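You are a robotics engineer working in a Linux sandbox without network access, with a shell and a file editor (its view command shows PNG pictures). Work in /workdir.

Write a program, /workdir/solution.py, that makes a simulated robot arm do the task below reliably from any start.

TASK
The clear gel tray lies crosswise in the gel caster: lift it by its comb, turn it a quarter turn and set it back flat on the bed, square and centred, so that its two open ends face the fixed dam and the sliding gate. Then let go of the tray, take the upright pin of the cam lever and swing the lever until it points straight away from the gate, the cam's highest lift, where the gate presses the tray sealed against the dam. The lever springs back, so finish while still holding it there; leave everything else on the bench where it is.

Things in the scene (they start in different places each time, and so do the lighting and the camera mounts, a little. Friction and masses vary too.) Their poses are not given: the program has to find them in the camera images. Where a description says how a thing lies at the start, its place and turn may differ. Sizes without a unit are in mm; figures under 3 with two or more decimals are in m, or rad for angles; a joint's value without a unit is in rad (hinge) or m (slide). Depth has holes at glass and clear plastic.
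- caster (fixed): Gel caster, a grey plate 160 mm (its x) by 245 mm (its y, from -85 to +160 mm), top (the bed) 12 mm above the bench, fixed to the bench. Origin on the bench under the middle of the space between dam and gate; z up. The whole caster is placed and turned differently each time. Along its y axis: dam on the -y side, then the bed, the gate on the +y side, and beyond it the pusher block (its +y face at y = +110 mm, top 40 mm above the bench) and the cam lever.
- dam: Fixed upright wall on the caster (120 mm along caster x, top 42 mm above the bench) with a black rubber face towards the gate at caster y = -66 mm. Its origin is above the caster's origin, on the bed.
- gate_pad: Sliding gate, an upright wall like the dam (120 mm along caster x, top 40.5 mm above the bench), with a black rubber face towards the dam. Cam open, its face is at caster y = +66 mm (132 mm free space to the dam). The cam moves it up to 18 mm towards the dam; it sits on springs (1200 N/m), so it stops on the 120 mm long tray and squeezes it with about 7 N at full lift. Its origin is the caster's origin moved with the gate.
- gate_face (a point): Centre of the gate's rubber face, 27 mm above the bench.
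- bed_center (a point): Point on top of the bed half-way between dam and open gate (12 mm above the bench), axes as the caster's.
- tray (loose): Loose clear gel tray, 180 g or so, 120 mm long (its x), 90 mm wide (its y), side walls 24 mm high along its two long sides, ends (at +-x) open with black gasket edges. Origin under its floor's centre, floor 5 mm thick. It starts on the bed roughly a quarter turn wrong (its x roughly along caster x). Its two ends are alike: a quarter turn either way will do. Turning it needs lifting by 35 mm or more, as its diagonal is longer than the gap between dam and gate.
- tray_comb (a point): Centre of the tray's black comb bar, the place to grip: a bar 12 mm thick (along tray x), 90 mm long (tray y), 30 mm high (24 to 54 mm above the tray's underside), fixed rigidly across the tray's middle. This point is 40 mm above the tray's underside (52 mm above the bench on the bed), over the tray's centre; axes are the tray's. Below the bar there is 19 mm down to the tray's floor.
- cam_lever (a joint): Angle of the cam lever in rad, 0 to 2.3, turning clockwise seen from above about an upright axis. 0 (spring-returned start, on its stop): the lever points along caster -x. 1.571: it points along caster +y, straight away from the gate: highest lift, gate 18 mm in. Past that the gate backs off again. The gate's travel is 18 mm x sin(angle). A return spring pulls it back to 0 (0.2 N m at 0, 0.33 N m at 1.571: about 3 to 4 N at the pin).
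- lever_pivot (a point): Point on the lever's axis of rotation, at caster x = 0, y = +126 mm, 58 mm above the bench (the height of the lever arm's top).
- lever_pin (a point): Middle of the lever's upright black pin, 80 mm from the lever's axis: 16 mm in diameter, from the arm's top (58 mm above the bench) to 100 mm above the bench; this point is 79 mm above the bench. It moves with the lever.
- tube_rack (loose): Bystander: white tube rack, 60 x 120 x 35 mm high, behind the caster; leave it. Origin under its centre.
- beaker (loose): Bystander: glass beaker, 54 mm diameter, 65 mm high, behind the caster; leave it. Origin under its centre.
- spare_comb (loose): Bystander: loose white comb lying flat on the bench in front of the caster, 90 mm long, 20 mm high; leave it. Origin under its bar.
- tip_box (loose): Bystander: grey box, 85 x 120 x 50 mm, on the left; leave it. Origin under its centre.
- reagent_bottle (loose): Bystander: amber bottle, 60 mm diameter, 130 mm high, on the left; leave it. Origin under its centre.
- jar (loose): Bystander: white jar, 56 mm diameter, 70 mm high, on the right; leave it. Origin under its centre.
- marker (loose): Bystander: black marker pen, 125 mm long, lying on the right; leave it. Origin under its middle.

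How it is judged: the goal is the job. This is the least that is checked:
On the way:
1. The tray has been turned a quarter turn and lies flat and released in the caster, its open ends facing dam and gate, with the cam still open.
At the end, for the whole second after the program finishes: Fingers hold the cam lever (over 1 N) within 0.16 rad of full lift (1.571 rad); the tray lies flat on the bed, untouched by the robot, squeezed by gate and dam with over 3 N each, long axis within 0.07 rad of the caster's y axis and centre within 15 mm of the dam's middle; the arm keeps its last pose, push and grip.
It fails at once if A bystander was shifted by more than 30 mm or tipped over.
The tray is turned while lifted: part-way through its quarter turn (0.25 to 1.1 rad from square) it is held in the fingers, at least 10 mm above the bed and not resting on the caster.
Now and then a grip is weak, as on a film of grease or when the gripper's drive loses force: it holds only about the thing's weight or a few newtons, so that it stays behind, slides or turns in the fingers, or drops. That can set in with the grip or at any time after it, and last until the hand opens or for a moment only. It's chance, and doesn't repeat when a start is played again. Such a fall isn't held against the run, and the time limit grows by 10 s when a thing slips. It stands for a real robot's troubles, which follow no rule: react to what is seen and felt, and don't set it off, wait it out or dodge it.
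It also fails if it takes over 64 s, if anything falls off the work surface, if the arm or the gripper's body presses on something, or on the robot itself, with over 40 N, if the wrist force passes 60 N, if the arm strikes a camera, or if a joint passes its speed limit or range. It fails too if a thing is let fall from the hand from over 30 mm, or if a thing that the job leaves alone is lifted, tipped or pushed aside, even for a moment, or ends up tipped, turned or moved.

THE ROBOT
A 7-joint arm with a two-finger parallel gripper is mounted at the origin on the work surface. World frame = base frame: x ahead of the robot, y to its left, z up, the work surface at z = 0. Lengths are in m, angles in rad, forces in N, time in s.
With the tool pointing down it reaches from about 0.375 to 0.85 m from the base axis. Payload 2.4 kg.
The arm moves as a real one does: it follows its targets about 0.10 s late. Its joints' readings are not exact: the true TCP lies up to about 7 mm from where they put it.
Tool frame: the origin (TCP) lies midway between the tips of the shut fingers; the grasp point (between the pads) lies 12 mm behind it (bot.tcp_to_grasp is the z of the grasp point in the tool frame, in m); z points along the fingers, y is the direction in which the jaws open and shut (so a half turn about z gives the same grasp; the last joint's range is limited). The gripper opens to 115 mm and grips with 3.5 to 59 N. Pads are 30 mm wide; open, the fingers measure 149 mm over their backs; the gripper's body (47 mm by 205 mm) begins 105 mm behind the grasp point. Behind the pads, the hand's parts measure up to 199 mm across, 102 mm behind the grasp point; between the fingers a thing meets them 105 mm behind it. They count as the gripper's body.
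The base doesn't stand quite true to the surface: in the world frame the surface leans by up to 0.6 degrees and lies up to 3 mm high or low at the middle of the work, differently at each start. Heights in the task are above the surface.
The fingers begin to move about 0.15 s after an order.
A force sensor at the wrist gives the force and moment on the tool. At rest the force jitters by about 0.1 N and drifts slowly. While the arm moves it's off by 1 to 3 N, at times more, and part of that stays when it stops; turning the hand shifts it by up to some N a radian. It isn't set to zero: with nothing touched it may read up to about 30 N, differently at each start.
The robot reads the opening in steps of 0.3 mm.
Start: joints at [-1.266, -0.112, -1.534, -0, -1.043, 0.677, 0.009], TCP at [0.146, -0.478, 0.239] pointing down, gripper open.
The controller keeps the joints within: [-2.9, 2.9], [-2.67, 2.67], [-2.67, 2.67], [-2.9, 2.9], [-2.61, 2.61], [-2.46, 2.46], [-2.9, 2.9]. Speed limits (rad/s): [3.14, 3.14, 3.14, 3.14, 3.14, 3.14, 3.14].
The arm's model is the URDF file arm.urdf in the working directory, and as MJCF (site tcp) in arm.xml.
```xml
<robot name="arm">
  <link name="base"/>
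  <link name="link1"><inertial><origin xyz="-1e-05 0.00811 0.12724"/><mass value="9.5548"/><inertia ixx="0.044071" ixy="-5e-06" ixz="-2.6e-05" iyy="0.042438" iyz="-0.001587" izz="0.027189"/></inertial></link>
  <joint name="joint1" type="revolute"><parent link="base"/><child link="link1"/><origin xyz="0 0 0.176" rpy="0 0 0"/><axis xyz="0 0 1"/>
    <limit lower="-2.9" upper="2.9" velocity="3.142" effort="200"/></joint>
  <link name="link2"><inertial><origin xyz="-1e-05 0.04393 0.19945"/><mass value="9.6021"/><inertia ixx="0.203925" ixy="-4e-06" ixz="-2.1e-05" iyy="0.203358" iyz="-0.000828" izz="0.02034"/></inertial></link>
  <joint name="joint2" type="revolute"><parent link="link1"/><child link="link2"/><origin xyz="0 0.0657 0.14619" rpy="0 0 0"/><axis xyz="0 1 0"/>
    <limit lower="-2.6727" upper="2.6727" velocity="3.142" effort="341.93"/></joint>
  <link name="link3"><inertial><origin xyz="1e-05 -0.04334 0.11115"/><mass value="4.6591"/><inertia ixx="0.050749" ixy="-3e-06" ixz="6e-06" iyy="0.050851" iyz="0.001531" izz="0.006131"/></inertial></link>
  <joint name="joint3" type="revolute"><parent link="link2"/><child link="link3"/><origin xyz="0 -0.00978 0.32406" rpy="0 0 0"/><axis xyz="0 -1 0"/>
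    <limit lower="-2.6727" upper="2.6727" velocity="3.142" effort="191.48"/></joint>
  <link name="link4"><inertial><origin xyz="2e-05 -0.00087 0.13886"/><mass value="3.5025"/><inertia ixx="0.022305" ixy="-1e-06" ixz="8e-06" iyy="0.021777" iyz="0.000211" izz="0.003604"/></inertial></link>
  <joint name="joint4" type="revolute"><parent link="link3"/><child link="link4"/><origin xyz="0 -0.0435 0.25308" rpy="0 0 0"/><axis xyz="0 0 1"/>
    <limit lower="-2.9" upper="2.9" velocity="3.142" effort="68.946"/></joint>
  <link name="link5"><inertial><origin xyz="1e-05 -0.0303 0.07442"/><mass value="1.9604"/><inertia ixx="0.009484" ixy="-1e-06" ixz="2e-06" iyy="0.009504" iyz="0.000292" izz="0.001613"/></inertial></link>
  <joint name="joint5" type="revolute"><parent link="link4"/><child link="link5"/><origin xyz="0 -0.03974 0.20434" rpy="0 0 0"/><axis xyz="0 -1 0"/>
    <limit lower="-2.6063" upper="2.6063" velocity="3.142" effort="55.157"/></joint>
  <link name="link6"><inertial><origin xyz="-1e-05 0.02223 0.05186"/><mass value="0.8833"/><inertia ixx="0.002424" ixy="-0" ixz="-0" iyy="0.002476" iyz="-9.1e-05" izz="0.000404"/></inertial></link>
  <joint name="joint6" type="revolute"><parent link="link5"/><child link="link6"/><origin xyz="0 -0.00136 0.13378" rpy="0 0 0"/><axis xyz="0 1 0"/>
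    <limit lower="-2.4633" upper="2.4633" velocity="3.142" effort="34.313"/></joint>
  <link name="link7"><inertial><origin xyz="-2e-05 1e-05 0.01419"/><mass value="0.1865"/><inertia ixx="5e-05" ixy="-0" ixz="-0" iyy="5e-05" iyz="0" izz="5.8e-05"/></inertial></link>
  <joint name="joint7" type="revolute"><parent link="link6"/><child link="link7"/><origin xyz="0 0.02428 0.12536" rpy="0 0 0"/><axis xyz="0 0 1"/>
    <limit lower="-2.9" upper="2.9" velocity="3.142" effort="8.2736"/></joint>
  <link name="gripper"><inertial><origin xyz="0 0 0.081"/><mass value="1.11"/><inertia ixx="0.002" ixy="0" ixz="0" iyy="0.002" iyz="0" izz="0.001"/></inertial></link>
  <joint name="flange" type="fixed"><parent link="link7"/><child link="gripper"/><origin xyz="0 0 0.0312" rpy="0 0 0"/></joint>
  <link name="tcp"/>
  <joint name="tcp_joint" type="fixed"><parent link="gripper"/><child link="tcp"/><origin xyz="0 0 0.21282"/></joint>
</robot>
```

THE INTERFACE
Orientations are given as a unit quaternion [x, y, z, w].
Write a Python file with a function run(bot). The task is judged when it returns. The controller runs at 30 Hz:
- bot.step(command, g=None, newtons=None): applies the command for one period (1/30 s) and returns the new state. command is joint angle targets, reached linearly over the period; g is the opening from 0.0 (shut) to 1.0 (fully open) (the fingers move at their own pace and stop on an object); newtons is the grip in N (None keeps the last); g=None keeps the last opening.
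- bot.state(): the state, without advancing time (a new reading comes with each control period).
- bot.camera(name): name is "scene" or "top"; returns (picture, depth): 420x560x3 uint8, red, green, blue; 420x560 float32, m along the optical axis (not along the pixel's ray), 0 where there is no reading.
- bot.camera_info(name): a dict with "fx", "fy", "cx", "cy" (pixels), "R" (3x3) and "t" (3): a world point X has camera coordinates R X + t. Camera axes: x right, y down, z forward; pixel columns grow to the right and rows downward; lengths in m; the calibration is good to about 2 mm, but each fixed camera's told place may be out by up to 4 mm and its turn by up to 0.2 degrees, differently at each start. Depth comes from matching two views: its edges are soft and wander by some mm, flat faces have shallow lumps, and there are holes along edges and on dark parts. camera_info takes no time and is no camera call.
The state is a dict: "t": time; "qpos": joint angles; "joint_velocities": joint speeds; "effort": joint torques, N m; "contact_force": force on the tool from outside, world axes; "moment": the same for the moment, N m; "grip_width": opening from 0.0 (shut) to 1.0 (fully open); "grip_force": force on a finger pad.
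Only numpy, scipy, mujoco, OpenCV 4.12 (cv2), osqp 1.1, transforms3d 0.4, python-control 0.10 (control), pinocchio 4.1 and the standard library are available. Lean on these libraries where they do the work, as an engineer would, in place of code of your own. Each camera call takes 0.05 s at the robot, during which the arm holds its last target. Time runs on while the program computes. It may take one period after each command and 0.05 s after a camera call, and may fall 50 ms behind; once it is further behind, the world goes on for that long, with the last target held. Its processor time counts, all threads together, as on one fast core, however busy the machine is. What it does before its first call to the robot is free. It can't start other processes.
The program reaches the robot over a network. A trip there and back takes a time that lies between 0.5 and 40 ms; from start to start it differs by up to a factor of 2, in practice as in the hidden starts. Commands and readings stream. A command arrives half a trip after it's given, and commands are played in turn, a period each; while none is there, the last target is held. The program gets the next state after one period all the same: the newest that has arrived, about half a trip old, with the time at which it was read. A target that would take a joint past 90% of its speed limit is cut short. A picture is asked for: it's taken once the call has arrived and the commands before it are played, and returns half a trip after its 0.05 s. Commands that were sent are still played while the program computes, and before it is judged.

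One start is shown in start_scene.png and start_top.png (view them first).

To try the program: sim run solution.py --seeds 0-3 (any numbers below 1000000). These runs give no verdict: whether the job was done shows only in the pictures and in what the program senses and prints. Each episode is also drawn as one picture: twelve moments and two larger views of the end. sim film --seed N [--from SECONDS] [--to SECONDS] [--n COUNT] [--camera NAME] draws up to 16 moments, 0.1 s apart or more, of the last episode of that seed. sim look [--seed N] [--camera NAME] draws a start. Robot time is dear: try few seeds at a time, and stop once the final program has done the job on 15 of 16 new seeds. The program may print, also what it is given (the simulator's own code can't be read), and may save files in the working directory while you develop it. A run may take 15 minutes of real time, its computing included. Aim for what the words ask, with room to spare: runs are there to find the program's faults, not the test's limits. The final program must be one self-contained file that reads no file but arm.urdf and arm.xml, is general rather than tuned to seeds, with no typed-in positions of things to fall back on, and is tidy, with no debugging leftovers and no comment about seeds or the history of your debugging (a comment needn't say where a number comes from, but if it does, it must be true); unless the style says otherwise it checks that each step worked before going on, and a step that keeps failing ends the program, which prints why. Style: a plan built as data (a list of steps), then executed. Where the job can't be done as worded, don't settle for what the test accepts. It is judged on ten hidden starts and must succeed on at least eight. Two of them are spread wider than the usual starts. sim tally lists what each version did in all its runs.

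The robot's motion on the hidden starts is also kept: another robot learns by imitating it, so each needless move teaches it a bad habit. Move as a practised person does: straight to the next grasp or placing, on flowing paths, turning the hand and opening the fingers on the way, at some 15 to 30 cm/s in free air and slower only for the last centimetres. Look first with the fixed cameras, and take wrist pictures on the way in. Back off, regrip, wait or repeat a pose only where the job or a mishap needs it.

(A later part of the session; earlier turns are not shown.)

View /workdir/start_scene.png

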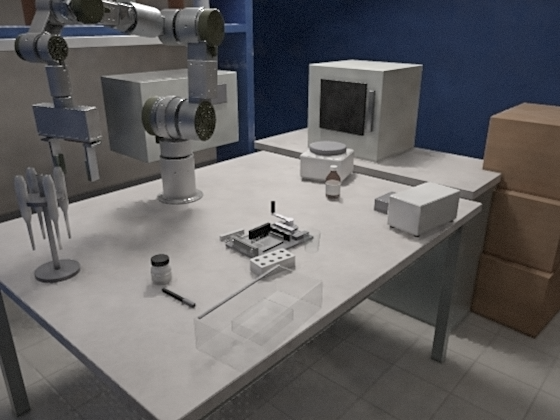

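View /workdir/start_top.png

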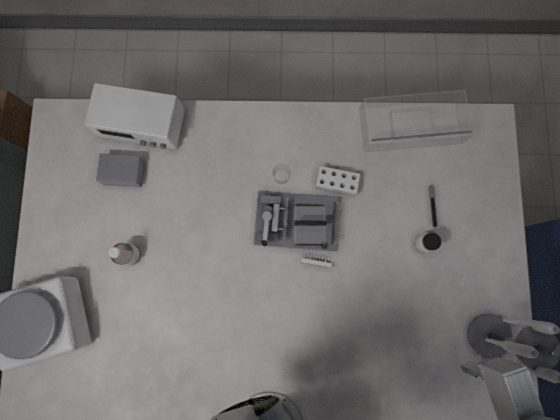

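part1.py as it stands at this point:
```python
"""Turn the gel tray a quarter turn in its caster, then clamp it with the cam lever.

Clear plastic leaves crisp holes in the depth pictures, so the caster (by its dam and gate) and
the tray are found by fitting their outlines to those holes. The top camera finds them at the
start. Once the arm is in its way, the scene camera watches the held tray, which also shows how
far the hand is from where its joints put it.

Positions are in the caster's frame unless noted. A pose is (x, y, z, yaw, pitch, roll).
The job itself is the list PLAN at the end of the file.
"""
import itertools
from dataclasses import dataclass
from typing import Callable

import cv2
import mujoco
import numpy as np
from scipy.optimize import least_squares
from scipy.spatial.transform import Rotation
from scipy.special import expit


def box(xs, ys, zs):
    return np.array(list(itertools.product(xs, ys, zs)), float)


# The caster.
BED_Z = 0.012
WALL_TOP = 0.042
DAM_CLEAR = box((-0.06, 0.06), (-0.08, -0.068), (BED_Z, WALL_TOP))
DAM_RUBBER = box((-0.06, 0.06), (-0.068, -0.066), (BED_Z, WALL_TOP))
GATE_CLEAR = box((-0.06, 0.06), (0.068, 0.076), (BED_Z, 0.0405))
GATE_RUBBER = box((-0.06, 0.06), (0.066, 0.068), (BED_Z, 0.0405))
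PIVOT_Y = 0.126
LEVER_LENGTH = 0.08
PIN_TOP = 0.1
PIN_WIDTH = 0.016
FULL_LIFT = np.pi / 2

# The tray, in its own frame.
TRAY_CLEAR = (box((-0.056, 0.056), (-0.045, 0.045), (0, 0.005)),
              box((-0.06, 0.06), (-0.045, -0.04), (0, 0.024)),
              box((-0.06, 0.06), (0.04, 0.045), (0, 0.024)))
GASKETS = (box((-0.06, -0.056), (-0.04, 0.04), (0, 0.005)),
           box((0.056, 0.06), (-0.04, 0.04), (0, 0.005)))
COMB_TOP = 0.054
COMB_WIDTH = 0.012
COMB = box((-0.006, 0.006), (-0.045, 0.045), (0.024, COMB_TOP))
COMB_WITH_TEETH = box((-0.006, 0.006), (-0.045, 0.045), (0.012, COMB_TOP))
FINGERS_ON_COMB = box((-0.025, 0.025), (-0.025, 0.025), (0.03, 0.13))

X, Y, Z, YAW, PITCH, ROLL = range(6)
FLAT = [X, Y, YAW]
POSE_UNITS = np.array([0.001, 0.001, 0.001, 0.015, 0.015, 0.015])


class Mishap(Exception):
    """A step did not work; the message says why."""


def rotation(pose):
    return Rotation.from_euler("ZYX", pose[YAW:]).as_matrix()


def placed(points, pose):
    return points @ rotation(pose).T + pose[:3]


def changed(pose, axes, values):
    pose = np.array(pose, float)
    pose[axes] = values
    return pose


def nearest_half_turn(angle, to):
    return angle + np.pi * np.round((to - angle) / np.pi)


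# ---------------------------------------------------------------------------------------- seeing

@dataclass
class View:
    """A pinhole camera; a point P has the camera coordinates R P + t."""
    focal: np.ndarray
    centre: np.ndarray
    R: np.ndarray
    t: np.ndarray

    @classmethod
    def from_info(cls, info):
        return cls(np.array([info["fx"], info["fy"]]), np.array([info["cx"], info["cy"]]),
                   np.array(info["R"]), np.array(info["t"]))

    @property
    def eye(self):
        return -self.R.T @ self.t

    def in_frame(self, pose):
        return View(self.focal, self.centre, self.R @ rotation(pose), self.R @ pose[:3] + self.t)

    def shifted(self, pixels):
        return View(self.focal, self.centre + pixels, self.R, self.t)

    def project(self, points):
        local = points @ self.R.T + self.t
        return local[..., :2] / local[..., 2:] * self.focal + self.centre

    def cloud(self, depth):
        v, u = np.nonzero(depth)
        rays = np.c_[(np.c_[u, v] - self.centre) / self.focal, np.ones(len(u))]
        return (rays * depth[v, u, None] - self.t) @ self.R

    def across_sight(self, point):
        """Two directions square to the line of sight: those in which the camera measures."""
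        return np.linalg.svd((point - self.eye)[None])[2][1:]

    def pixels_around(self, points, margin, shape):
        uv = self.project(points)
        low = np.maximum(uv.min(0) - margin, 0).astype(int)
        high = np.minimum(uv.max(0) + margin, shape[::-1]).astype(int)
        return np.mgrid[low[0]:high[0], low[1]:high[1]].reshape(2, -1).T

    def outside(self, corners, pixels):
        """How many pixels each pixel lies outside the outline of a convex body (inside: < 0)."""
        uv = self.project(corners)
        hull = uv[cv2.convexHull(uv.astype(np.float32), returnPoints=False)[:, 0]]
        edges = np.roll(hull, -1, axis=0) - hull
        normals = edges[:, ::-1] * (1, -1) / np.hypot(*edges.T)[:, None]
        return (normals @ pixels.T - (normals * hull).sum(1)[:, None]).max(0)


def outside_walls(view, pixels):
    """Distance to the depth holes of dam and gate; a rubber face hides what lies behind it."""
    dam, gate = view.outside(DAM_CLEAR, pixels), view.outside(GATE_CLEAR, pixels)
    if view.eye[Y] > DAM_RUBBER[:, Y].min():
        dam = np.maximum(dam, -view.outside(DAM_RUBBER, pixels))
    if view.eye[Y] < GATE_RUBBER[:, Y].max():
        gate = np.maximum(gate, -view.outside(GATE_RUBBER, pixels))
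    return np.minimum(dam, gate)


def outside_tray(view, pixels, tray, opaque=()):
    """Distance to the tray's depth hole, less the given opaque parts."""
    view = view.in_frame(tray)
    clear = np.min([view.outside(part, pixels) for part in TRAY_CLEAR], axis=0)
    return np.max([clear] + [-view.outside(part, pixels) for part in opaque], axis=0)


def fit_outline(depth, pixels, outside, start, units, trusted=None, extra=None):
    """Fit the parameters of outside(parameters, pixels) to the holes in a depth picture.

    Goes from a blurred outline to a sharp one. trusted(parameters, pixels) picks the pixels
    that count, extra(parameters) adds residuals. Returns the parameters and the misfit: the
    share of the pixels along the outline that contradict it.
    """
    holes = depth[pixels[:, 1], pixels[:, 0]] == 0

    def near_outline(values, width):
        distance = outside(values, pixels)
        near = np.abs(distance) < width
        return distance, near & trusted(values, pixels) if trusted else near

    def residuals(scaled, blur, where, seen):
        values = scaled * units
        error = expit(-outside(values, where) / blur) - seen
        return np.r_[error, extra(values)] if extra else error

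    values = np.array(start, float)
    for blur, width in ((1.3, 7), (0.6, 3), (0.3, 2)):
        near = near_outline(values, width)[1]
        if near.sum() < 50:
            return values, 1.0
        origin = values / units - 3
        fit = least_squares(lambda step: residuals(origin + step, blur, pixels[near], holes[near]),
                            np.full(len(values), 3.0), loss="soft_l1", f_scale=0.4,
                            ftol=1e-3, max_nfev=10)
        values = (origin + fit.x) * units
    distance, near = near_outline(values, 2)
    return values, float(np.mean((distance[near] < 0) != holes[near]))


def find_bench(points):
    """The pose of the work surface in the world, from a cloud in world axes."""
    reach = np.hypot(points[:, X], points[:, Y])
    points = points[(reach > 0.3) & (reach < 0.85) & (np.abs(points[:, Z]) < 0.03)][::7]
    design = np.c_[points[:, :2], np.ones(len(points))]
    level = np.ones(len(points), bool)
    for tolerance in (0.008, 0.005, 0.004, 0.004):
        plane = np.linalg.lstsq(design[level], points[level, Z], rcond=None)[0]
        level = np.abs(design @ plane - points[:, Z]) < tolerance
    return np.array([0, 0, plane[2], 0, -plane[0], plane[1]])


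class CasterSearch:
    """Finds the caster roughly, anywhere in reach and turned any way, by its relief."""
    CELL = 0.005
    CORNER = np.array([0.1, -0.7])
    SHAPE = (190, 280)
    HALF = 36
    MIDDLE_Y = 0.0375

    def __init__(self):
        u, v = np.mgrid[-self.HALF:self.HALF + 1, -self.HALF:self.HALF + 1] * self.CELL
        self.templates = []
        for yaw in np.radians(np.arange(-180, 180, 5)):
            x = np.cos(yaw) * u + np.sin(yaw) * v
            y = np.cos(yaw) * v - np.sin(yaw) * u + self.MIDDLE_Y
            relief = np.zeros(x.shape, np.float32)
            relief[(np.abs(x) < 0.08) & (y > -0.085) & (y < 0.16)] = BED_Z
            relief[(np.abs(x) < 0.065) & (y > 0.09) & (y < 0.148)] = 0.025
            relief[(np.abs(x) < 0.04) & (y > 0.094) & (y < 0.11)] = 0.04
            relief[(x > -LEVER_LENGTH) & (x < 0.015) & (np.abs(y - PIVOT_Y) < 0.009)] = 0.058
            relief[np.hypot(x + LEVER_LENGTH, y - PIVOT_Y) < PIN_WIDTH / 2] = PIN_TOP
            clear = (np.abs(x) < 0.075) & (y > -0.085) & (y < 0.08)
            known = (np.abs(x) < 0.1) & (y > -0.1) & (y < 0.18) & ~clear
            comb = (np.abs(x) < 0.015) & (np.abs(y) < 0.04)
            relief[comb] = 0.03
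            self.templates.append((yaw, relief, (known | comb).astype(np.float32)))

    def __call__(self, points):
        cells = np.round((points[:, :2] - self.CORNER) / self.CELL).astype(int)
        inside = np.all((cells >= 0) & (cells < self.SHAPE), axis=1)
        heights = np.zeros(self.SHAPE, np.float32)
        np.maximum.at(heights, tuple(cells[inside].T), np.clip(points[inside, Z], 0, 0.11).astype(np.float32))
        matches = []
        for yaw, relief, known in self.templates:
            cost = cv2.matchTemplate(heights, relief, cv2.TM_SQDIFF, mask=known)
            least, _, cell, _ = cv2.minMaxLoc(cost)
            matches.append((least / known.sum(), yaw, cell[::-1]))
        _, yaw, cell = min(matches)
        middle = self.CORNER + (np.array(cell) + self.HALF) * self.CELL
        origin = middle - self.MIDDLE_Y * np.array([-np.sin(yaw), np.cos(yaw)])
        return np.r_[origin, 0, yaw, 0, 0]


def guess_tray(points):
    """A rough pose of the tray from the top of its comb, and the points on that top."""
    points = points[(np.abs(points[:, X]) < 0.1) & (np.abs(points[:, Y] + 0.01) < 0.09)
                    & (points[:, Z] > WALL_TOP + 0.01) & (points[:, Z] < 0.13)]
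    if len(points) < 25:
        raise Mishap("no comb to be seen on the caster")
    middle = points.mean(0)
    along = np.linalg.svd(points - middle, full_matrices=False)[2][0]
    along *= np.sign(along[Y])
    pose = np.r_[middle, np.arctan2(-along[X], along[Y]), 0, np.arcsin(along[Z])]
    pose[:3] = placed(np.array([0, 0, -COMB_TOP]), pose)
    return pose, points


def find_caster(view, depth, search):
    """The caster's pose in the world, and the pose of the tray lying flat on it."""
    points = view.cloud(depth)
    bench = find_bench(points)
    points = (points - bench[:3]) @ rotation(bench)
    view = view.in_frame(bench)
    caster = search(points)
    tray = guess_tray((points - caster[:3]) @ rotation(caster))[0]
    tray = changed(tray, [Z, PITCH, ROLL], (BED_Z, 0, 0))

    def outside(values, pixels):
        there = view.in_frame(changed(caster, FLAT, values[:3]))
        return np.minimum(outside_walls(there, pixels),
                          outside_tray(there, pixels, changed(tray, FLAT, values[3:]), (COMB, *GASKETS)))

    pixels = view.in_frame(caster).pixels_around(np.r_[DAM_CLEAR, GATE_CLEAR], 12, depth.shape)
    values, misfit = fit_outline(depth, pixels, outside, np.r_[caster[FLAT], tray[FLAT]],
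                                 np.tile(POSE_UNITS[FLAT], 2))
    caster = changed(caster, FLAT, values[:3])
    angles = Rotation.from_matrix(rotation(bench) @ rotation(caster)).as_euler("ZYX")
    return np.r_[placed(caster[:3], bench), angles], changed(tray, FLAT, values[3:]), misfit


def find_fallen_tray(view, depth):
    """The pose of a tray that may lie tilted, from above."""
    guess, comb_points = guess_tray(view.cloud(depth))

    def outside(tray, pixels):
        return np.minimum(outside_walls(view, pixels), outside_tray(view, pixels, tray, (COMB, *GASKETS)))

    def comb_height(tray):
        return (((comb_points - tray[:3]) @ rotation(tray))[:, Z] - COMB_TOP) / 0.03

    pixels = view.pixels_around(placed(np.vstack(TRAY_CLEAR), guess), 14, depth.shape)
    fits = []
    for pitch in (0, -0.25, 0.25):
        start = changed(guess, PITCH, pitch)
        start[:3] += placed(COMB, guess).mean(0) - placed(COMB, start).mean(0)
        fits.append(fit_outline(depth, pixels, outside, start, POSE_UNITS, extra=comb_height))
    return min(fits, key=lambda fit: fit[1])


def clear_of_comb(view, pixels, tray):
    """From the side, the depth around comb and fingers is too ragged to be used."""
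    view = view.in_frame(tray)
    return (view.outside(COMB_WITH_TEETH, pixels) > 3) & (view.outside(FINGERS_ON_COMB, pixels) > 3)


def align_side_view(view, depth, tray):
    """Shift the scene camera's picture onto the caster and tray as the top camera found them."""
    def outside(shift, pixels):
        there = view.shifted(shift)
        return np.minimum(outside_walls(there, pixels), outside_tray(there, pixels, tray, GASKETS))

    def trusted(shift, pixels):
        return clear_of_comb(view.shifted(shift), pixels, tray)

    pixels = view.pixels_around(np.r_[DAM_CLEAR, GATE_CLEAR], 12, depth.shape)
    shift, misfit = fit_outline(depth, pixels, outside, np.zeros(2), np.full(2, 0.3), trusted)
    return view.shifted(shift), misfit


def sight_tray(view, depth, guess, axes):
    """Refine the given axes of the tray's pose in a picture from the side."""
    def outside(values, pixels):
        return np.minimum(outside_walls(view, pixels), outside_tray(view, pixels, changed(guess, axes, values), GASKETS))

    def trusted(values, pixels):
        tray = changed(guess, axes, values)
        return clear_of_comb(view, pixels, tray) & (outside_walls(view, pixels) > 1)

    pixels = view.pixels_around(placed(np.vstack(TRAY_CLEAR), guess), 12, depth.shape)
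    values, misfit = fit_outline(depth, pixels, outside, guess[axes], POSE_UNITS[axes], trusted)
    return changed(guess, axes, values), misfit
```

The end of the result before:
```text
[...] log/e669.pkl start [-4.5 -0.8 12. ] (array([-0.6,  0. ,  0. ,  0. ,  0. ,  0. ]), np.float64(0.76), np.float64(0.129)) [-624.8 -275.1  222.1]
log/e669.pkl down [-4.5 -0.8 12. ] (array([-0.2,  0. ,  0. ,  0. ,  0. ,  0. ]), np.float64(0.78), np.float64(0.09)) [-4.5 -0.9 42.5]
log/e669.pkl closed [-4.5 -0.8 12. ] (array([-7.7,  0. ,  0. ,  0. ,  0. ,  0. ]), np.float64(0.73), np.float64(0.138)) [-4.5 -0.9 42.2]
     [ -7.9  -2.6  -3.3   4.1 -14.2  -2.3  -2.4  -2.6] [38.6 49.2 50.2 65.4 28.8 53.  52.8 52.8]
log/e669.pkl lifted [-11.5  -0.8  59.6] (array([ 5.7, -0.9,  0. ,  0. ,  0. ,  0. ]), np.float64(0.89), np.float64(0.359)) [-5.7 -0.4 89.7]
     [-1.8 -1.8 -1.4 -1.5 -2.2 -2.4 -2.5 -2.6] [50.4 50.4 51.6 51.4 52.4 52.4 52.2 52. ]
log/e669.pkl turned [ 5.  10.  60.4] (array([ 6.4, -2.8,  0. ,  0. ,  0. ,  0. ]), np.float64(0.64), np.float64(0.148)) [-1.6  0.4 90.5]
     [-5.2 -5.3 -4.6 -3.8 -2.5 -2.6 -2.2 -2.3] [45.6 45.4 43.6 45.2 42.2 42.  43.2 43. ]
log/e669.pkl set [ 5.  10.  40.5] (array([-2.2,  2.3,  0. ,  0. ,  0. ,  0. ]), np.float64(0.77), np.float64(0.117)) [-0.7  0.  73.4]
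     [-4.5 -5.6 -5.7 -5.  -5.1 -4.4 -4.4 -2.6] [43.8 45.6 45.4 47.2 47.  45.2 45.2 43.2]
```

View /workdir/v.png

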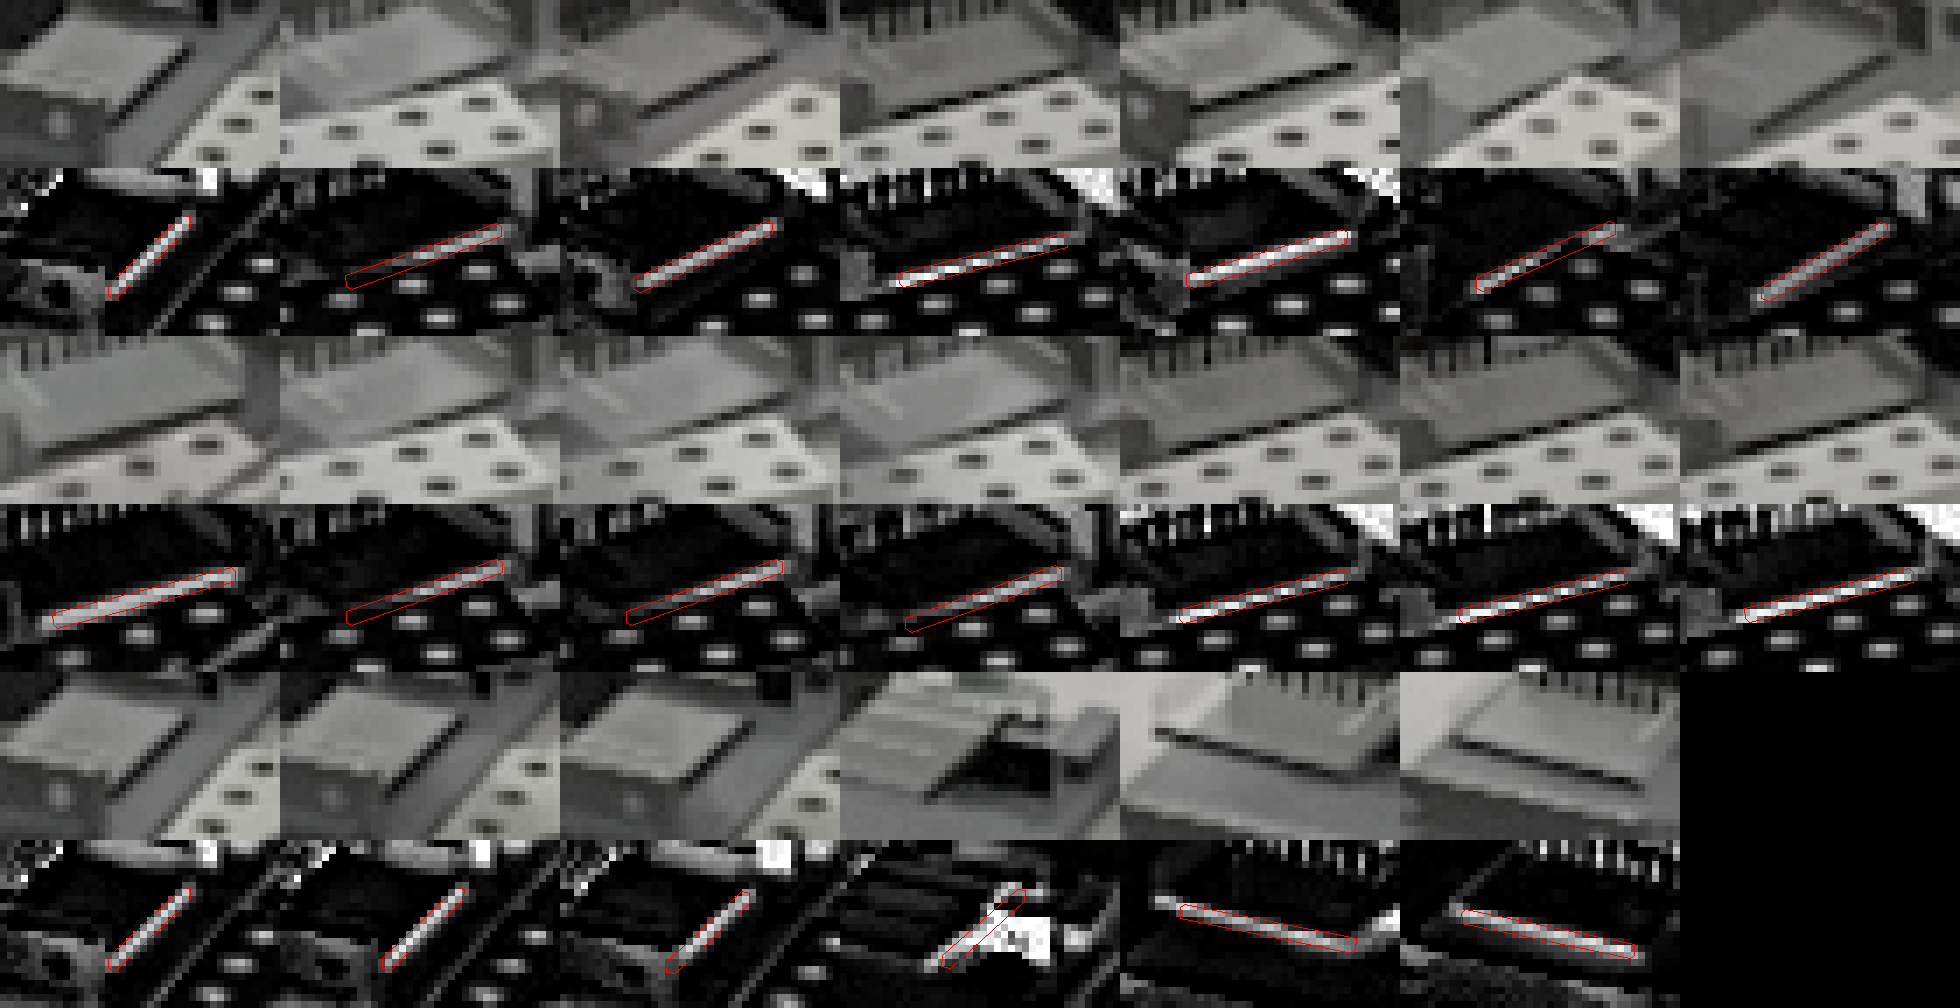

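```bash
cd /workdir; python - <<'E'
s=open('part1.py').read()
s=s.replace("import itertools\nfrom dataclasses import dataclass\nfrom typing import Callable\n","import itertools\nfrom collections import Counter\nfrom dataclasses import dataclass\nfrom typing import Callable\n")
s=s.replace('''    """A step did not work; the message says why."""
''','''    """A step did not work. The message says why; the remedy is a key of REMEDIES."""

    def __init__(self, reason, remedy=None):
        super().__init__(reason)
        self.remedy = remedy
''')
s=s.replace('''        """Two directions square to the line of sight: those in which the camera measures."""
        return np.linalg.svd((point - self.eye)[None])[2][1:]
''','''        """The sideways and the upward direction square to the line of sight."""
        sight = (point - self.eye) / np.linalg.norm(point - self.eye)
        sideways = np.cross(sight, (0, 0, 1)) / np.hypot(*sight[:2])
        return np.array([sideways, np.cross(sideways, sight)])
''')
s=s.replace("((1.3, 7), (0.6, 3), (0.3, 2))","((1.6, 9), (0.7, 4), (0.3, 2))")
s=s.replace('''        return (((comb_points - tray[:3]) @ rotation(tray))[:, Z] - COMB_TOP) / 0.03''','''        return (((comb_points - tray[:3]) @ rotation(tray))[:, Z] - COMB_TOP_IN_DEPTH) / 0.03''')
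s=s.replace("COMB_WIDTH =","COMB_TOP_IN_DEPTH = 0.051  # Soft edges make the narrow bar read low.\nCOMB_WIDTH =")
s=s.replace("guess), 12, depth.shape)","guess), 14, depth.shape)")
s=s.replace("POSE_UNITS =","GOOD_FIT = 0.2  # The largest misfit of an outline that is believed.\nPOSE_UNITS =")
open('part1.py','w').write(s)
E
cat > part2.py <<'E'


class HandEstimate:
    """A Kalman filter for where the hand really is and where the tray sits in it.

    The state is the hand's error in x and y (true place less the joints' one), then how far the
    comb's grip point lies from the fingertips along the comb and upward. Across the comb the
    pads centre it. Turning the tray swings the offset along the comb round, which is what lets
    one camera tell it from the hand's error.
    """

    def __init__(self):
        self.state = np.zeros(4)
        self.covariance = np.diag([0.007, 0.007, 0.03, 0.03]) ** 2

    @property
    def error(self):
        return np.r_[self.state[:2], np.zeros(4)]

    def loosen(self, along, upward):
        self.covariance += np.diag([0, 0, along, upward]) ** 2

    def jacobian(self, hand):
        return np.c_[np.eye(3)[:, :2], rotation(hand)[:, 1:]]

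    def grip_point(self, hand):
        return hand[:3] + self.jacobian(hand) @ self.state

    def observe(self, hand, grip_point, directions, spreads):
        """Take in a sighting of the grip point that is good along the given directions."""
        model = directions @ self.jacobian(hand)
        total = model @ self.covariance @ model.T + np.diag(spreads) ** 2
        gain = self.covariance @ model.T @ np.linalg.inv(total)
        self.state += gain @ directions @ (grip_point - self.grip_point(hand))
        self.covariance -= gain @ model @ self.covariance


# ---------------------------------------------------------------------------------------- moving

RATE = 30
FULL_OPENING = 0.115
SENSOR_HEIGHT = 0.213  # Of the force sensor above the fingertips.
TRAVEL_SPEED = 0.28
TURN_SPEED = 1.7
COLLISION_FORCE = 20.0

# A hand pose has x along the jaws' stroke and z up the fingers, like the tray it holds.
HAND_TO_TOOL = np.array([[0, 1, 0], [1, 0, 0], [0, 0, -1.0]])


@dataclass
class Leg:
    """A straight move that starts `overlap` seconds before the previous one has ended."""
    pose: np.ndarray
    speed: float = TRAVEL_SPEED
    overlap: float = 0.0
    ramp: float = 0.45


def speed_profile(seconds, ramp):
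    """The share of a move made in each period: steady for `seconds`, with smooth ramps."""
    shares = np.convolve(np.ones(max(1, round(seconds * RATE))), np.hanning(round(ramp * RATE) + 2)[1:-1])
    return shares / shares.sum()


def blended_path(start, legs):
    """One pose per period along overlapping legs."""
    steps = np.zeros((0, 6))
    for previous, leg in zip([start] + [leg.pose for leg in legs], legs):
        move = leg.pose - previous
        seconds = max(np.linalg.norm(move[:3]) / leg.speed, np.linalg.norm(move[3:]) / TURN_SPEED)
        shares = speed_profile(seconds, leg.ramp)
        first = max(0, len(steps) - round(leg.overlap * RATE))
        steps = np.pad(steps, ((0, max(0, first + len(shares) - len(steps))), (0, 0)))
        steps[first:first + len(shares)] += np.outer(shares, move)
    return start + np.cumsum(steps, axis=0)


class Arm:
    """The robot, commanded and read in the caster's frame."""

    def __init__(self, bot, model, caster):
        self.bot, self.model, self.data = bot, model, mujoco.MjData(model)
        self.origin, self.axes = caster[:3], rotation(caster)
        self.state = bot.state()
        self.joints = np.array(self.state["qpos"])
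        self.target = self.pose_of(self.joints)
        self.forces = [self.force]

    def tool(self, joints):
        self.data.qpos[:] = joints
        mujoco.mj_kinematics(self.model, self.data)
        return self.data.site_xpos[0], self.data.site_xmat[0].reshape(3, 3)

    def pose_of(self, joints):
        position, axes = self.tool(joints)
        angles = Rotation.from_matrix(self.axes.T @ axes @ HAND_TO_TOOL.T).as_euler("ZYX")
        return np.r_[(position - self.origin) @ self.axes, angles]

    def joints_for(self, pose):
        position, axes = self.origin + self.axes @ pose[:3], self.axes @ rotation(pose) @ HAND_TO_TOOL
        joints, jacobian = self.joints.copy(), np.zeros((6, 7))
        for _ in range(3):
            here, turned = self.tool(joints)
            error = np.r_[position - here, Rotation.from_matrix(axes @ turned.T).as_rotvec()]
            mujoco.mj_comPos(self.model, self.data)
            mujoco.mj_jacSite(self.model, self.data, jacobian[:3], jacobian[3:], 0)
            joints += jacobian.T @ np.linalg.solve(jacobian @ jacobian.T + 1e-5 * np.eye(6), error)
        if np.linalg.norm(error) > 0.002 or np.any(np.abs(joints) > self.model.jnt_range[:, 1] - 0.03):
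            raise Mishap("the pose is out of the arm's reach")
        return joints

    @property
    def pose(self):
        """Where the joints put the hand."""
        pose = self.pose_of(self.state["qpos"])
        return changed(pose, YAW, nearest_half_turn(pose[YAW], self.target[YAW]))

    @property
    def force(self):
        return self.state["contact_force"] @ self.axes

    @property
    def moment(self):
        return self.state["moment"] @ self.axes

    @property
    def width(self):
        return self.state["grip_width"] * FULL_OPENING

    @property
    def squeeze(self):
        return self.state["grip_force"]

    def recent_force(self):
        """The force a moment ago: the sensor has no fixed zero, so contacts show as changes."""
        return np.median(self.forces[-14:-4] or self.forces, axis=0)

    def step(self, pose=None, width=None, newtons=None):
        if pose is not None:
            self.joints, self.target = self.joints_for(pose), pose
        self.state = self.bot.step(self.joints, None if width is None else width / FULL_OPENING, newtons)
        self.forces.append(self.force)

    def stop(self):
        """Give up the way that the arm still has to make up."""
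        self.step(self.pose)

    def glide(self, legs, watch=None, width=None):
        """Follow the legs. Stops early and returns True once watch() does; stops on a collision."""
        start_force = self.force
        for pose in blended_path(self.target, legs):
            self.step(pose, width)
            if watch and watch():
                self.stop()
                return True
            if np.linalg.norm(self.force - start_force) > COLLISION_FORCE:
                self.stop()
                raise Mishap("the hand ran into something")
        return False

    def settle(self, seconds):
        for _ in range(round(seconds * RATE)):
            self.step()

    def close(self, newtons):
        """Shut the fingers until they have come to rest."""
        widths = []
        for _ in range(2 * RATE):
            self.step(width=0.0, newtons=newtons)
            widths.append(self.width)
            arrived = self.squeeze > 1 or self.width < 0.002
            if arrived and len(widths) > 3 and np.ptp(widths[-3:]) < 0.0007:
                return

    def open(self, width, enough):
        """Open the fingers to `width`, waiting only until they are `enough` apart."""
        for _ in range(RATE):
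            self.step(width=width)
            if self.width > enough:
                return
        raise Mishap("the fingers do not open")

    def holds(self, thickness):
        return abs(self.width - thickness) < 0.005

    def depth(self, camera):
        depth = self.bot.camera(camera)[1]
        self.state = self.bot.state()
        return depth


# --------------------------------------------------------------------------------------- the job

OPENING = 0.052
COMB_GRIP = 35.0
PIN_GRIP = 15.0
WEAK_GRIP = 0.65                       # As a share of the force ordered.
GRIP_POINT = np.array([0, 0, 0.026])   # Where the fingertips go, in the tray's frame.
PIN_GRIP_Z = 0.074
CLEAR_Z = 0.12                         # Fingertips at this height pass over all of the caster.
CARRY_Z = WALL_TOP + 0.017             # The tray's underside while it is turned.
TOUCH_FORCE = 3.0


class Job:
    """What is known about the scene, and the actions that the plan is made of."""

    def __init__(self, bot):
        self.bot = bot
        self.model = mujoco.MjModel.from_xml_path("arm.xml")
        self.search = CasterSearch()
        self.hand = HandEstimate()
        self.arm = self.top = self.side = None
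        self.tray = None        # Where the tray last lay.
        self.square = None      # The yaw that the tray is to have.
        self.picked_at = None   # The hand's pose as it gripped the comb.
        self.roll = 0.0         # How far the tray has turned between the pads.
        self.disturbed = False  # Whether the tray may have come down other than where it lay.
        self.seated = False
        self.landing = None     # Side (+1: gate, -1: dam) on which the tray last met a wall.
        self.lever = 0.0
        self.lever_radius = LEVER_LENGTH

    # Looking

    def survey(self):
        top, side = (View.from_info(self.bot.camera_info(name)) for name in ("top", "scene"))
        top_depth, side_depth = self.bot.camera("top")[1], self.bot.camera("scene")[1]
        caster, tray, misfit = find_caster(top, top_depth, self.search)
        if misfit > GOOD_FIT:
            raise Mishap("caster and tray are not to be made out from above")
        self.top = top.in_frame(caster)
        self.side, misfit = align_side_view(side.in_frame(caster), side_depth, tray)
        if misfit > 1.5 * GOOD_FIT:
            raise Mishap("caster and tray are not to be made out from the side")
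        self.arm = Arm(self.bot, self.model, caster)
        # Of the two like ways to hold the hand, take the one that keeps the last joint mid-range.
        wrist_middle = np.arctan2(caster[Y], caster[X]) + np.pi / 2 - caster[YAW]
        self.square = nearest_half_turn(np.pi / 2, wrist_middle + np.pi / 4)
        self.note_tray(tray)

    def note_tray(self, tray):
        tray = changed(tray, YAW, nearest_half_turn(tray[YAW], self.square - np.pi / 4)) \
            if self.is_flat(tray) else self.with_near_yaw(tray)
        self.tray, self.disturbed = tray, False
        self.seated = self.is_flat(tray) and abs(tray[YAW] - self.square) < 0.07 and abs(tray[X]) < 0.008

    def with_near_yaw(self, tray):
        yaw = nearest_half_turn(tray[YAW], self.square - np.pi / 4)
        sign = np.round(np.cos(yaw - tray[YAW]))
        return np.r_[tray[:3], yaw, sign * tray[PITCH:]]

    @staticmethod
    def is_flat(tray):
        return tray[Z] < BED_Z + 0.007 and np.hypot(*tray[PITCH:]) < 0.1

    def held_tray(self, hand):
        """The pose of the tray in the fingers, with the hand's joints at the given pose."""
        tray = np.r_[self.hand.grip_point(hand), hand[3:] + (0, 0, self.roll)]
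        return changed(tray, [X, Y, Z], placed(-GRIP_POINT, tray))

    def carrying_to(self, height):
        """The hand's pose that has the tray level, square and centred at the given height."""
        hand = np.array([0, 0, 0, self.square, 0, -self.roll])
        return changed(hand, [X, Y, Z], (0, 0, height) - self.held_tray(hand)[:3])

    def watch_held_tray(self, axes, spreads):
        """Update the hand's estimate from the tray's outline; if that is unclear, touch must do."""
        depth = self.arm.depth("scene")
        hand = self.arm.pose
        tray, misfit = sight_tray(self.side, depth, self.held_tray(hand), axes)
        if misfit > GOOD_FIT:
            print("The held tray is not to be made out; going on by touch.")
            return
        point = placed(GRIP_POINT, tray)
        self.hand.observe(hand, point, self.side.across_sight(point), spreads)
        if abs(tray[ROLL] - hand[ROLL]) > 0.08:
            self.roll = np.clip(tray[ROLL] - hand[ROLL], -0.45, 0.45)

    def sight_on_bed(self, guess):
        """The tray's pose if the scene camera shows it flat on the bed near the guess."""
        guess = changed(guess, [Z, PITCH, ROLL], (BED_Z, 0, 0))
        tray, misfit = sight_tray(self.side, self.arm.depth("scene"), guess, FLAT)
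        near = np.linalg.norm(tray[:2] - guess[:2]) < 0.014 and abs(tray[YAW] - guess[YAW]) < 0.2
        return tray if near and misfit < GOOD_FIT else None

    # Turning the tray

    def require_comb(self):
        if not self.arm.holds(COMB_WIDTH):
            raise Mishap("the comb is not between the fingers", "regrip tray")

    def require_firm_grip(self):
        self.require_comb()
        if self.arm.squeeze < WEAK_GRIP * COMB_GRIP:
            raise Mishap(f"the grip on the comb is weak ({self.arm.squeeze:.0f} N)", "regrip tray")

    def way_to(self, grasp, above):
        """Legs that bring the open hand up if need be, over to `above` and down to `grasp`."""
        start = self.arm.target
        if np.linalg.norm(start[:2] - grasp[:2]) < 0.012 and np.abs(start[3:] - grasp[3:]).max() < 0.15:
            return [Leg(grasp, 0.12, ramp=0.35)]
        legs = [Leg(changed(start, Z, above[Z]), 0.22, ramp=0.4)] if start[Z] < above[Z] - 0.005 else []
        return legs + [Leg(above, overlap=0.5), Leg(grasp, 0.14, overlap=0.4)]

    def reach_comb(self):
        grasp = changed(self.tray, [X, Y, Z], placed(GRIP_POINT, self.tray)) - self.hand.error
        grasp[PITCH:] = np.clip(grasp[PITCH:], -0.45, 0.45)
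        above = changed(grasp, [X, Y, Z], placed(np.array([0, 0, CLEAR_Z - BED_Z - GRIP_POINT[Z]]), grasp))
        self.arm.glide(self.way_to(grasp, above), width=OPENING)

    def grip_comb(self):
        self.picked_at, self.roll = self.arm.target, 0.0
        self.arm.close(COMB_GRIP)
        self.require_comb()
        flat = self.is_flat(self.tray)
        self.disturbed = not flat
        self.hand.loosen(0.03, 0.03)
        self.hand.observe(self.arm.pose, placed(GRIP_POINT, self.tray), rotation(self.tray).T[1:],
                          (0.0007, 0.0005) if flat else (0.0015, 0.003))
        self.watch_held_tray([X, Y], (0.0007, 0.0007) if flat else (0.0015, 0.0015))
        self.tray = self.held_tray(self.arm.pose)
        self.require_firm_grip()

    def lift_and_turn(self):
        turned = self.carrying_to(CARRY_Z)
        lifted = changed(self.arm.target, [Z, PITCH, ROLL], (turned[Z], 0, 0))

        def watch():
            turned_by = abs(self.arm.pose[YAW] - self.picked_at[YAW])
            self.disturbed |= turned_by > 0.15
            # Early in the turn a weak grip is best put back; later, the bed is nearer ahead.
            self.require_firm_grip() if turned_by < 0.55 else self.require_comb()

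        self.hand.loosen(0.0007, 0.006)
        self.arm.glide([Leg(lifted, 0.15, ramp=0.4), Leg(turned, overlap=0.3, ramp=0.4)], watch)
        self.arm.settle(0.1)
        self.watch_held_tray([X, Y, ROLL], (0.001, 0.0015))
        self.require_comb()

    def touching(self):
        return self.arm.force[Z] - self.arm.recent_force()[Z] > TOUCH_FORCE

    def set_down(self):
        def watch():
            self.require_comb()
            return self.touching()

        moment = self.arm.moment
        legs = [Leg(self.carrying_to(WALL_TOP + 0.008), 0.06, ramp=0.35),
                Leg(self.carrying_to(BED_Z + 0.003), 0.055, overlap=0.2, ramp=0.35),
                Leg(self.carrying_to(BED_Z - 0.007), 0.016, overlap=0.3, ramp=0.25)]
        touched = self.arm.glide(legs, watch)
        if touched and self.held_tray(self.arm.pose)[Z] > BED_Z + 0.01:
            push = self.arm.force - self.arm.recent_force()
            self.landing = np.sign(self.arm.moment[X] - moment[X] - (SENSOR_HEIGHT + GRIP_POINT[Z]) * push[Y])
            raise Mishap("the tray met the " + ("gate" if self.landing > 0 else "dam"), "shift tray")

    def release_tray(self):
        expected = self.held_tray(self.arm.pose)
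        self.arm.open(OPENING, COMB_WIDTH + 0.003)
        tray = self.sight_on_bed(expected)
        if tray is not None:
            self.note_tray(tray)
        if not self.seated:
            raise Mishap("the tray does not lie flat, square and centred", "regrip tray")

    # Clamping it

    def at_pin(self, angle):
        """The hand's pose with the pin between its pads, which face along the pin's path."""
        x, y = -self.lever_radius * np.cos(angle), PIVOT_Y + self.lever_radius * np.sin(angle)
        return np.array([x, y, PIN_GRIP_Z, self.square - angle, 0, 0]) - self.hand.error

    def reach_pin(self):
        # Slightly ahead of the pin, so that the closing fingers do not press the lever on its stop.
        self.lever, self.lever_radius = 0.02, LEVER_LENGTH
        grasp = self.at_pin(self.lever)
        self.arm.glide(self.way_to(grasp, changed(grasp, Z, CLEAR_Z)), width=OPENING)

    def grip_pin(self):
        self.free_force = self.arm.force
        self.arm.close(PIN_GRIP)
        if not PIN_WIDTH - 0.005 < self.arm.width < PIN_WIDTH + 0.015:
            raise Mishap("the pin is not between the fingers", "regrip pin")

    def require_pin(self):
        if not self.arm.holds(PIN_WIDTH) or self.arm.squeeze < 2:
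            raise Mishap("the pin is not held", "regrip pin")

    def swing_to(self, angle, watch=None):
        """Take the pin round its arc, giving way to the lever along its length."""
        move = angle - self.lever
        for share in speed_profile(abs(move) / 1.4, 0.45):
            self.lever += share * move
            force = self.arm.force - self.free_force
            outward = force[:2] @ (-np.cos(self.lever), np.sin(self.lever))
            give = 0.00004 * (outward - np.clip(outward, -3, 3))
            self.lever_radius = np.clip(self.lever_radius + give, LEVER_LENGTH - 0.008, LEVER_LENGTH + 0.008)
            self.arm.step(self.at_pin(self.lever))
            if watch:
                watch(force)

    def swing_lever(self):
        def watch(force):
            if np.linalg.norm(force) > 2 * COLLISION_FORCE:
                raise Mishap("the lever is jammed", "regrip pin")
            if self.lever > 0.4:
                self.require_pin()

        self.swing_to(FULL_LIFT, watch)
        self.arm.settle(0.2)

    def check_clamp(self):
        tray = self.sight_on_bed(changed(self.tray, [Y, YAW], (-0.006, self.square)))
        self.require_pin()
        if np.linalg.norm(self.arm.pose[:2] - self.arm.target[:2]) > 0.005:
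            raise Mishap("the lever is short of full lift", "regrip pin")
        if tray is None:
            self.seated, self.disturbed = False, True
            raise Mishap("the tray does not lie flat between dam and gate", "unclamp")

    # Putting things right

    def shift_tray(self):
        """The tray came down on a wall, so the hand is further that way than was thought."""
        self.hand.state[Y] += self.landing * 0.006
        self.arm.glide([Leg(changed(self.arm.target, Z, self.arm.target[Z] + 0.008), 0.06, ramp=0.25)])

    def put_tray_down(self):
        """Open the hand, having first set the tray down if it is still held."""
        arm = self.arm
        if arm.holds(COMB_WIDTH) and self.picked_at is not None:
            early = abs(arm.target[YAW] - self.picked_at[YAW]) < 0.8
            down = self.picked_at if early else self.carrying_to(BED_Z)
            over = changed(down, Z, arm.target[Z])
            legs = [Leg(over, 0.1, ramp=0.3)] if np.abs(over - arm.target)[YAW] > 0.02 else []
            arm.glide(legs + [Leg(down, 0.05, overlap=0.1, ramp=0.25)],
                      lambda: self.touching() or not arm.holds(COMB_WIDTH))
        self.picked_at = None
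        arm.open(OPENING, OPENING - 0.015)

    def find_tray(self):
        """Look from the side if the tray can only lie where it lay; else clear the view from above."""
        tray = None if self.disturbed else self.sight_on_bed(self.tray)
        if tray is None:
            start = self.arm.target
            up = changed(start, Z, max(start[Z], CLEAR_Z + 0.02))
            aside = changed(up, [X, Y, Z, PITCH, ROLL], (*self.lookout(), CLEAR_Z + 0.04, 0, 0))
            self.arm.glide([Leg(up, 0.2, ramp=0.35), Leg(aside, overlap=0.3)], width=OPENING)
            tray, misfit = find_fallen_tray(self.top, self.arm.depth("top"))
            if misfit > GOOD_FIT:
                raise Mishap("the tray is not to be made out from above")
            if self.is_flat(tray):
                tray = changed(tray, [Z, PITCH, ROLL], (BED_Z, 0, 0))
        self.note_tray(tray)

    def lookout(self):
        """A place for the hand, round the base from the caster, where the arm hides nothing of it."""
        origin, eye = self.arm.origin, self.arm.origin + self.arm.axes @ self.top.eye
        bearing, eye_bearing = np.arctan2(origin[Y], origin[X]), np.arctan2(eye[Y], eye[X])
        side = 1 if bearing > eye_bearing else -1
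        bearing = (bearing + eye_bearing) / 2 + side * 0.5
        place = 0.55 * np.array([np.cos(bearing), np.sin(bearing), 0]) + (0, 0, origin[Z])
        return ((place - origin) @ self.arm.axes)[:2]

    def let_go_of_pin(self):
        """Open the hand, having first eased the lever back if it is still held."""
        if self.arm.width > PIN_WIDTH - 0.005 and self.lever > 0.05:
            self.swing_to(0.02)
        missed = self.arm.width < PIN_WIDTH - 0.005
        self.arm.open(OPENING, OPENING - 0.015)
        if missed:
            self.arm.glide([Leg(changed(self.arm.target, Z, CLEAR_Z), 0.2, ramp=0.35)])


# -------------------------------------------------------------------------------------- the plan

@dataclass(frozen=True)
class Step:
    name: str
    action: Callable[[Job], None]
    remedy: str = None           # For a mishap that names none; without one, the step is repeated.
    unless_seated: bool = False  # Left out if the tray already lies as it should.


PICK_TRAY = [
    Step("reach for the comb", Job.reach_comb, "find tray", unless_seated=True),
    Step("grip the comb", Job.grip_comb, "regrip tray", unless_seated=True),
    Step("lift and turn the tray", Job.lift_and_turn, "regrip tray", unless_seated=True),
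]
PLACE_TRAY = [
    Step("set the tray down", Job.set_down, "regrip tray", unless_seated=True),
    Step("let go of the tray", Job.release_tray, "regrip tray", unless_seated=True),
]
CLAMP = [
    Step("reach for the pin", Job.reach_pin, "regrip pin"),
    Step("grip the pin", Job.grip_pin, "regrip pin"),
    Step("swing the lever", Job.swing_lever, "regrip pin"),
    Step("check the clamp", Job.check_clamp),
]
PLAN = [Step("survey the bench", Job.survey)] + PICK_TRAY + PLACE_TRAY + CLAMP

# After a mishap, one of these takes the place of what is left of the plan.
FIND_AND_FINISH = [Step("find the tray", Job.find_tray)] + PICK_TRAY + PLACE_TRAY + CLAMP
LET_GO_OF_PIN = Step("let go of the pin", Job.let_go_of_pin)
REMEDIES = {
    "find tray": FIND_AND_FINISH,
    "regrip tray": [Step("put the tray down", Job.put_tray_down)] + FIND_AND_FINISH,
    "shift tray": [Step("lift the tray off the wall", Job.shift_tray, "regrip tray")] + PLACE_TRAY + CLAMP,
    "regrip pin": [LET_GO_OF_PIN] + CLAMP,
    "unclamp": [LET_GO_OF_PIN] + FIND_AND_FINISH,
}
MOST_TRIES = 4


def execute(job, plan):
    steps, failures = list(plan), Counter()
    while steps:
        step, *steps = steps
        if step.unless_seated and job.seated:
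            continue
        try:
            step.action(job)
        except Mishap as mishap:
            failures[step.name] += 1
            print(f"Could not {step.name}: {mishap}.")
            if failures[step.name] == MOST_TRIES:
                print(f"Giving up: that step has failed {MOST_TRIES} times.")
                return
            remedy = mishap.remedy or step.remedy
            steps = REMEDIES[remedy] if remedy else [step] + steps
    print("The tray is turned and clamped; holding the lever at full lift.")


def run(bot):
    execute(Job(bot), PLAN)
E
cat part1.py part2.py > solution.py
cat > devtail.py <<'E'


import pickle, time
_LOG=[];_PICS=[];_EV=[]
np.set_printoptions(precision=1,suppress=True,linewidth=200)
_sight=sight_tray
def sight_tray(view,depth,guess,axes):
    r=_sight(view,depth,guess,axes);_PICS.append((view,depth,guess,axes,r));print('   sight',guess*1e3,'->',r[0]*1e3,'%.3f'%r[1]);return r
_ff=find_fallen_tray
def find_fallen_tray(view,depth):
    _EV.append((view,depth));r=_ff(view,depth);print('   fallen',r[0]*1e3,'%.3f'%r[1]);return r
_step=Arm.step
_cur=['']
HOOK=[None]
def _s(self,pose=None,width=None,newtons=None):
    if HOOK[0]: pose,width,newtons=HOOK[0](self,pose,width,newtons)
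    _step(self,pose,width,newtons);_LOG.append((_cur[0],self.state['t'],self.target.copy(),self.pose,self.force,self.moment,self.width,self.squeeze,self.joints.copy()))
Arm.step=_s
def _wrap(st):
    if hasattr(st.action,'w'):return
    f=st.action
    def g(job):
        _cur[0]=f.__name__
        try:f(job)
        finally:
            if f.__name__ in('survey','grip_comb','lift_and_turn','set_down','grip_pin','swing_lever','find_tray'):
                print('%.2f'%job.bot.state()['t'],f.__name__,'est',job.hand.state*1e3,*(('w %.1f sq %.1f'%(job.arm.width*1e3,job.arm.squeeze),) if job.arm else ()),
                *((job.arm.origin*1e3,'yaw %.2f'%np.arctan2(job.arm.axes[1,0],job.arm.axes[0,0]),job.tray*1e3) if f.__name__=='survey' else ()),
                *((job.held_tray(job.arm.pose)*1e3,) if f.__name__=='set_down' else ()),*(('r %.1f'%(job.lever_radius*1e3),job.arm.force-job.free_force) if f.__name__=='swing_lever' else ()))
    g.w=1;object.__setattr__(st,'action',g)
for _l in [PLAN]+list(REMEDIES.values()):
    for _st in _l:_wrap(_st)
def run(bot):
    job=Job(bot)
    try:execute(job,PLAN)
    finally:
        end={c:(bot.camera(c),v.__dict__) for c,v in(('top',job.top),('scene',job.side))}
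        name='log/r%d_%d.pkl'%(job.arm.origin[0]*1e3,-job.arm.origin[1]*1e3);print(name)
        pickle.dump(dict(L=_LOG,pics=[(p[0].__dict__,)+p[1:] for p in _PICS],top=[(v.__dict__,d) for v,d in _EV],end=end),open(name,'wb'))
E
cat solution.py devtail.py > dev.py; sim run dev.py --seeds 0-2
```

```text
seed 0: ran (13.32 s, 0.32 s of it while the program computed)
  peaks (forces smoothed over 0.04 s; joint_speed as a share of its limit): {'wrist_N': 24.1, 'joint_speed': 0.55}
  printed:
    0.48 survey est [0. 0. 0. 0.] w 114.9 sq 0.0 [ 564.2 -137.3    6.6] yaw -0.27 [ 7.8  3.1 12.  84.2  0.   0. ]
       sight [ 8.7  3.2 12.  84.4 -1.9 -0.1] -> [ 7.7  2.9 12.  84.4 -1.9 -0.1] 0.053
    4.28 grip_comb est [-1.2 -0.1 -0.1 -0.4] w 11.8 sq 35.0
       sight [   1.7    2.7   61.6 1573.5   -0.3   -2.7] -> [   7.2    9.9   61.6 1573.5   -0.3    3.1] 0.162
    6.07 lift_and_turn est [-1.6  6.6 -6.8 -0.1] w 11.8 sq 35.0
    7.47 set_down est [-1.6  6.6 -6.8 -0.1] w 11.8 sq 35.0 [  -0.2   -0.4   12.7 1570.2    0.2    0.7]
       sight [  -0.2   -0.4   12.  1570.2    0.     0. ] -> [  -0.7    3.2   12.  1573.2    0.     0. ] 0.059
    9.99 grip_pin est [-1.6  6.6 -6.8 -0.1] w 15.6 sq 15.0
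    11.72 swing_lever est [-1.6  6.6 -6.8 -0.1] w 15.6 sq 15.0 r 80.1 [-1.9 -3.9 22.2]
       sight [  -0.7   -6.    12.  1570.8    0.     0. ] -> [  -0.4    5.2   12.  1587.3    0.     0. ] 0.150
    The tray is turned and clamped; holding the lever at full lift.
    log/r564_137.pkl
seed 1: ran (13.81 s, 0.33 s of it while the program computed)
  peaks (forces smoothed over 0.04 s; joint_speed as a share of its limit): {'wrist_N': 20.82, 'joint_speed': 0.54}
  printed:
    0.47 survey est [0. 0. 0. 0.] w 114.9 sq 0.0 [670.3 -38.7   2.6] yaw 0.27 [ -4.4  -0.8  12.  -32.2   0.    0. ]
       sight [ -3.8  -0.9  12.1 -32.3  -1.4  -0.4] -> [-11.3   0.6  12.1 -32.3  -1.4  -0.4] 0.092
    4.72 grip_comb est [-7.   0.2  0.5 -0.2] w 11.8 sq 34.9
       sight [   0.3   -0.1   62.2 1569.3    1.1   -3. ] -> [  13.1   12.5   62.2 1569.3    1.1    2.3] 0.174
    6.57 lift_and_turn est [ -6.4  12.4 -11.9  -0.1] w 11.8 sq 34.9
    8.03 set_down est [ -6.4  12.4 -11.9  -0.1] w 11.8 sq 35.0 [  -0.4    0.2   12.7 1570.5   -0.5    0.9]
       sight [  -0.4    0.2   12.  1570.5    0.     0. ] -> [   0.4    1.5   12.  1577.4    0.     0. ] 0.015
    10.52 grip_pin est [ -6.4  12.4 -11.9  -0.1] w 15.6 sq 15.0
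    12.25 swing_lever est [ -6.4  12.4 -11.9  -0.1] w 15.6 sq 15.0 r 80.0 [-4.5  3.1 19.2]
       sight [   0.4   -6.    12.  1570.8    0.     0. ] -> [   0.6   -7.5   12.  1581.     0.     0. ] 0.080
    The tray is turned and clamped; holding the lever at full lift.
    log/r670_38.pkl
seed 2: ran (13.69 s, 0.32 s of it while the program computed)
  peaks (forces smoothed over 0.04 s; joint_speed as a share of its limit): {'wrist_N': 24.73, 'joint_speed': 0.53}
  printed:
    0.48 survey est [0. 0. 0. 0.] w 114.9 sq 0.0 [596.3 -79.2   6. ] yaw -0.23 [   2.7    1.8   12.  -159.2    0.     0. ]
       sight [   3.7    1.6   12.  -159.2   -2.     0.5] -> [   0.7    2.    12.  -159.2   -2.     0.5] 0.064
    4.47 grip_comb est [-2.9  0.5 -0.3 -0.4] w 11.8 sq 35.0
       sight [   0.3    2.8   59.6 1573.4   -0.5   -1.3] -> [   5.     5.1   59.6 1573.4   -0.5    2.4] 0.117
    6.43 lift_and_turn est [-2.4  3.5 -3.4 -0.9] w 11.8 sq 35.0
    7.83 set_down est [-2.4  3.5 -3.4 -0.9] w 11.8 sq 35.0 [   0.2   -0.3   11.8 1570.1    0.    -0.2]
       sight [   0.2   -0.3   12.  1570.1    0.     0. ] -> [   0.3    3.6   12.  1575.2    0.     0. ] 0.048
    10.37 grip_pin est [-2.4  3.5 -3.4 -0.9] w 15.6 sq 15.0
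    12.10 swing_lever est [-2.4  3.5 -3.4 -0.9] w 15.6 sq 15.0 r 79.5 [-3.5 -4.8 23. ]
       sight [   0.3   -6.    12.  1570.8    0.     0. ] -> [  -0.1    3.2   12.  1605.9    0.     0. ] 0.163
    The tray is turned and clamped; holding the lever at full lift.
    log/r596_79.pkl
seed 0 drawn, picture: /workdir/pics/film_14_0.png
seed 1 drawn, picture: /workdir/pics/film_14_1.png
seed 2 drawn, picture: /workdir/pics/film_14_2.png
3 run
```

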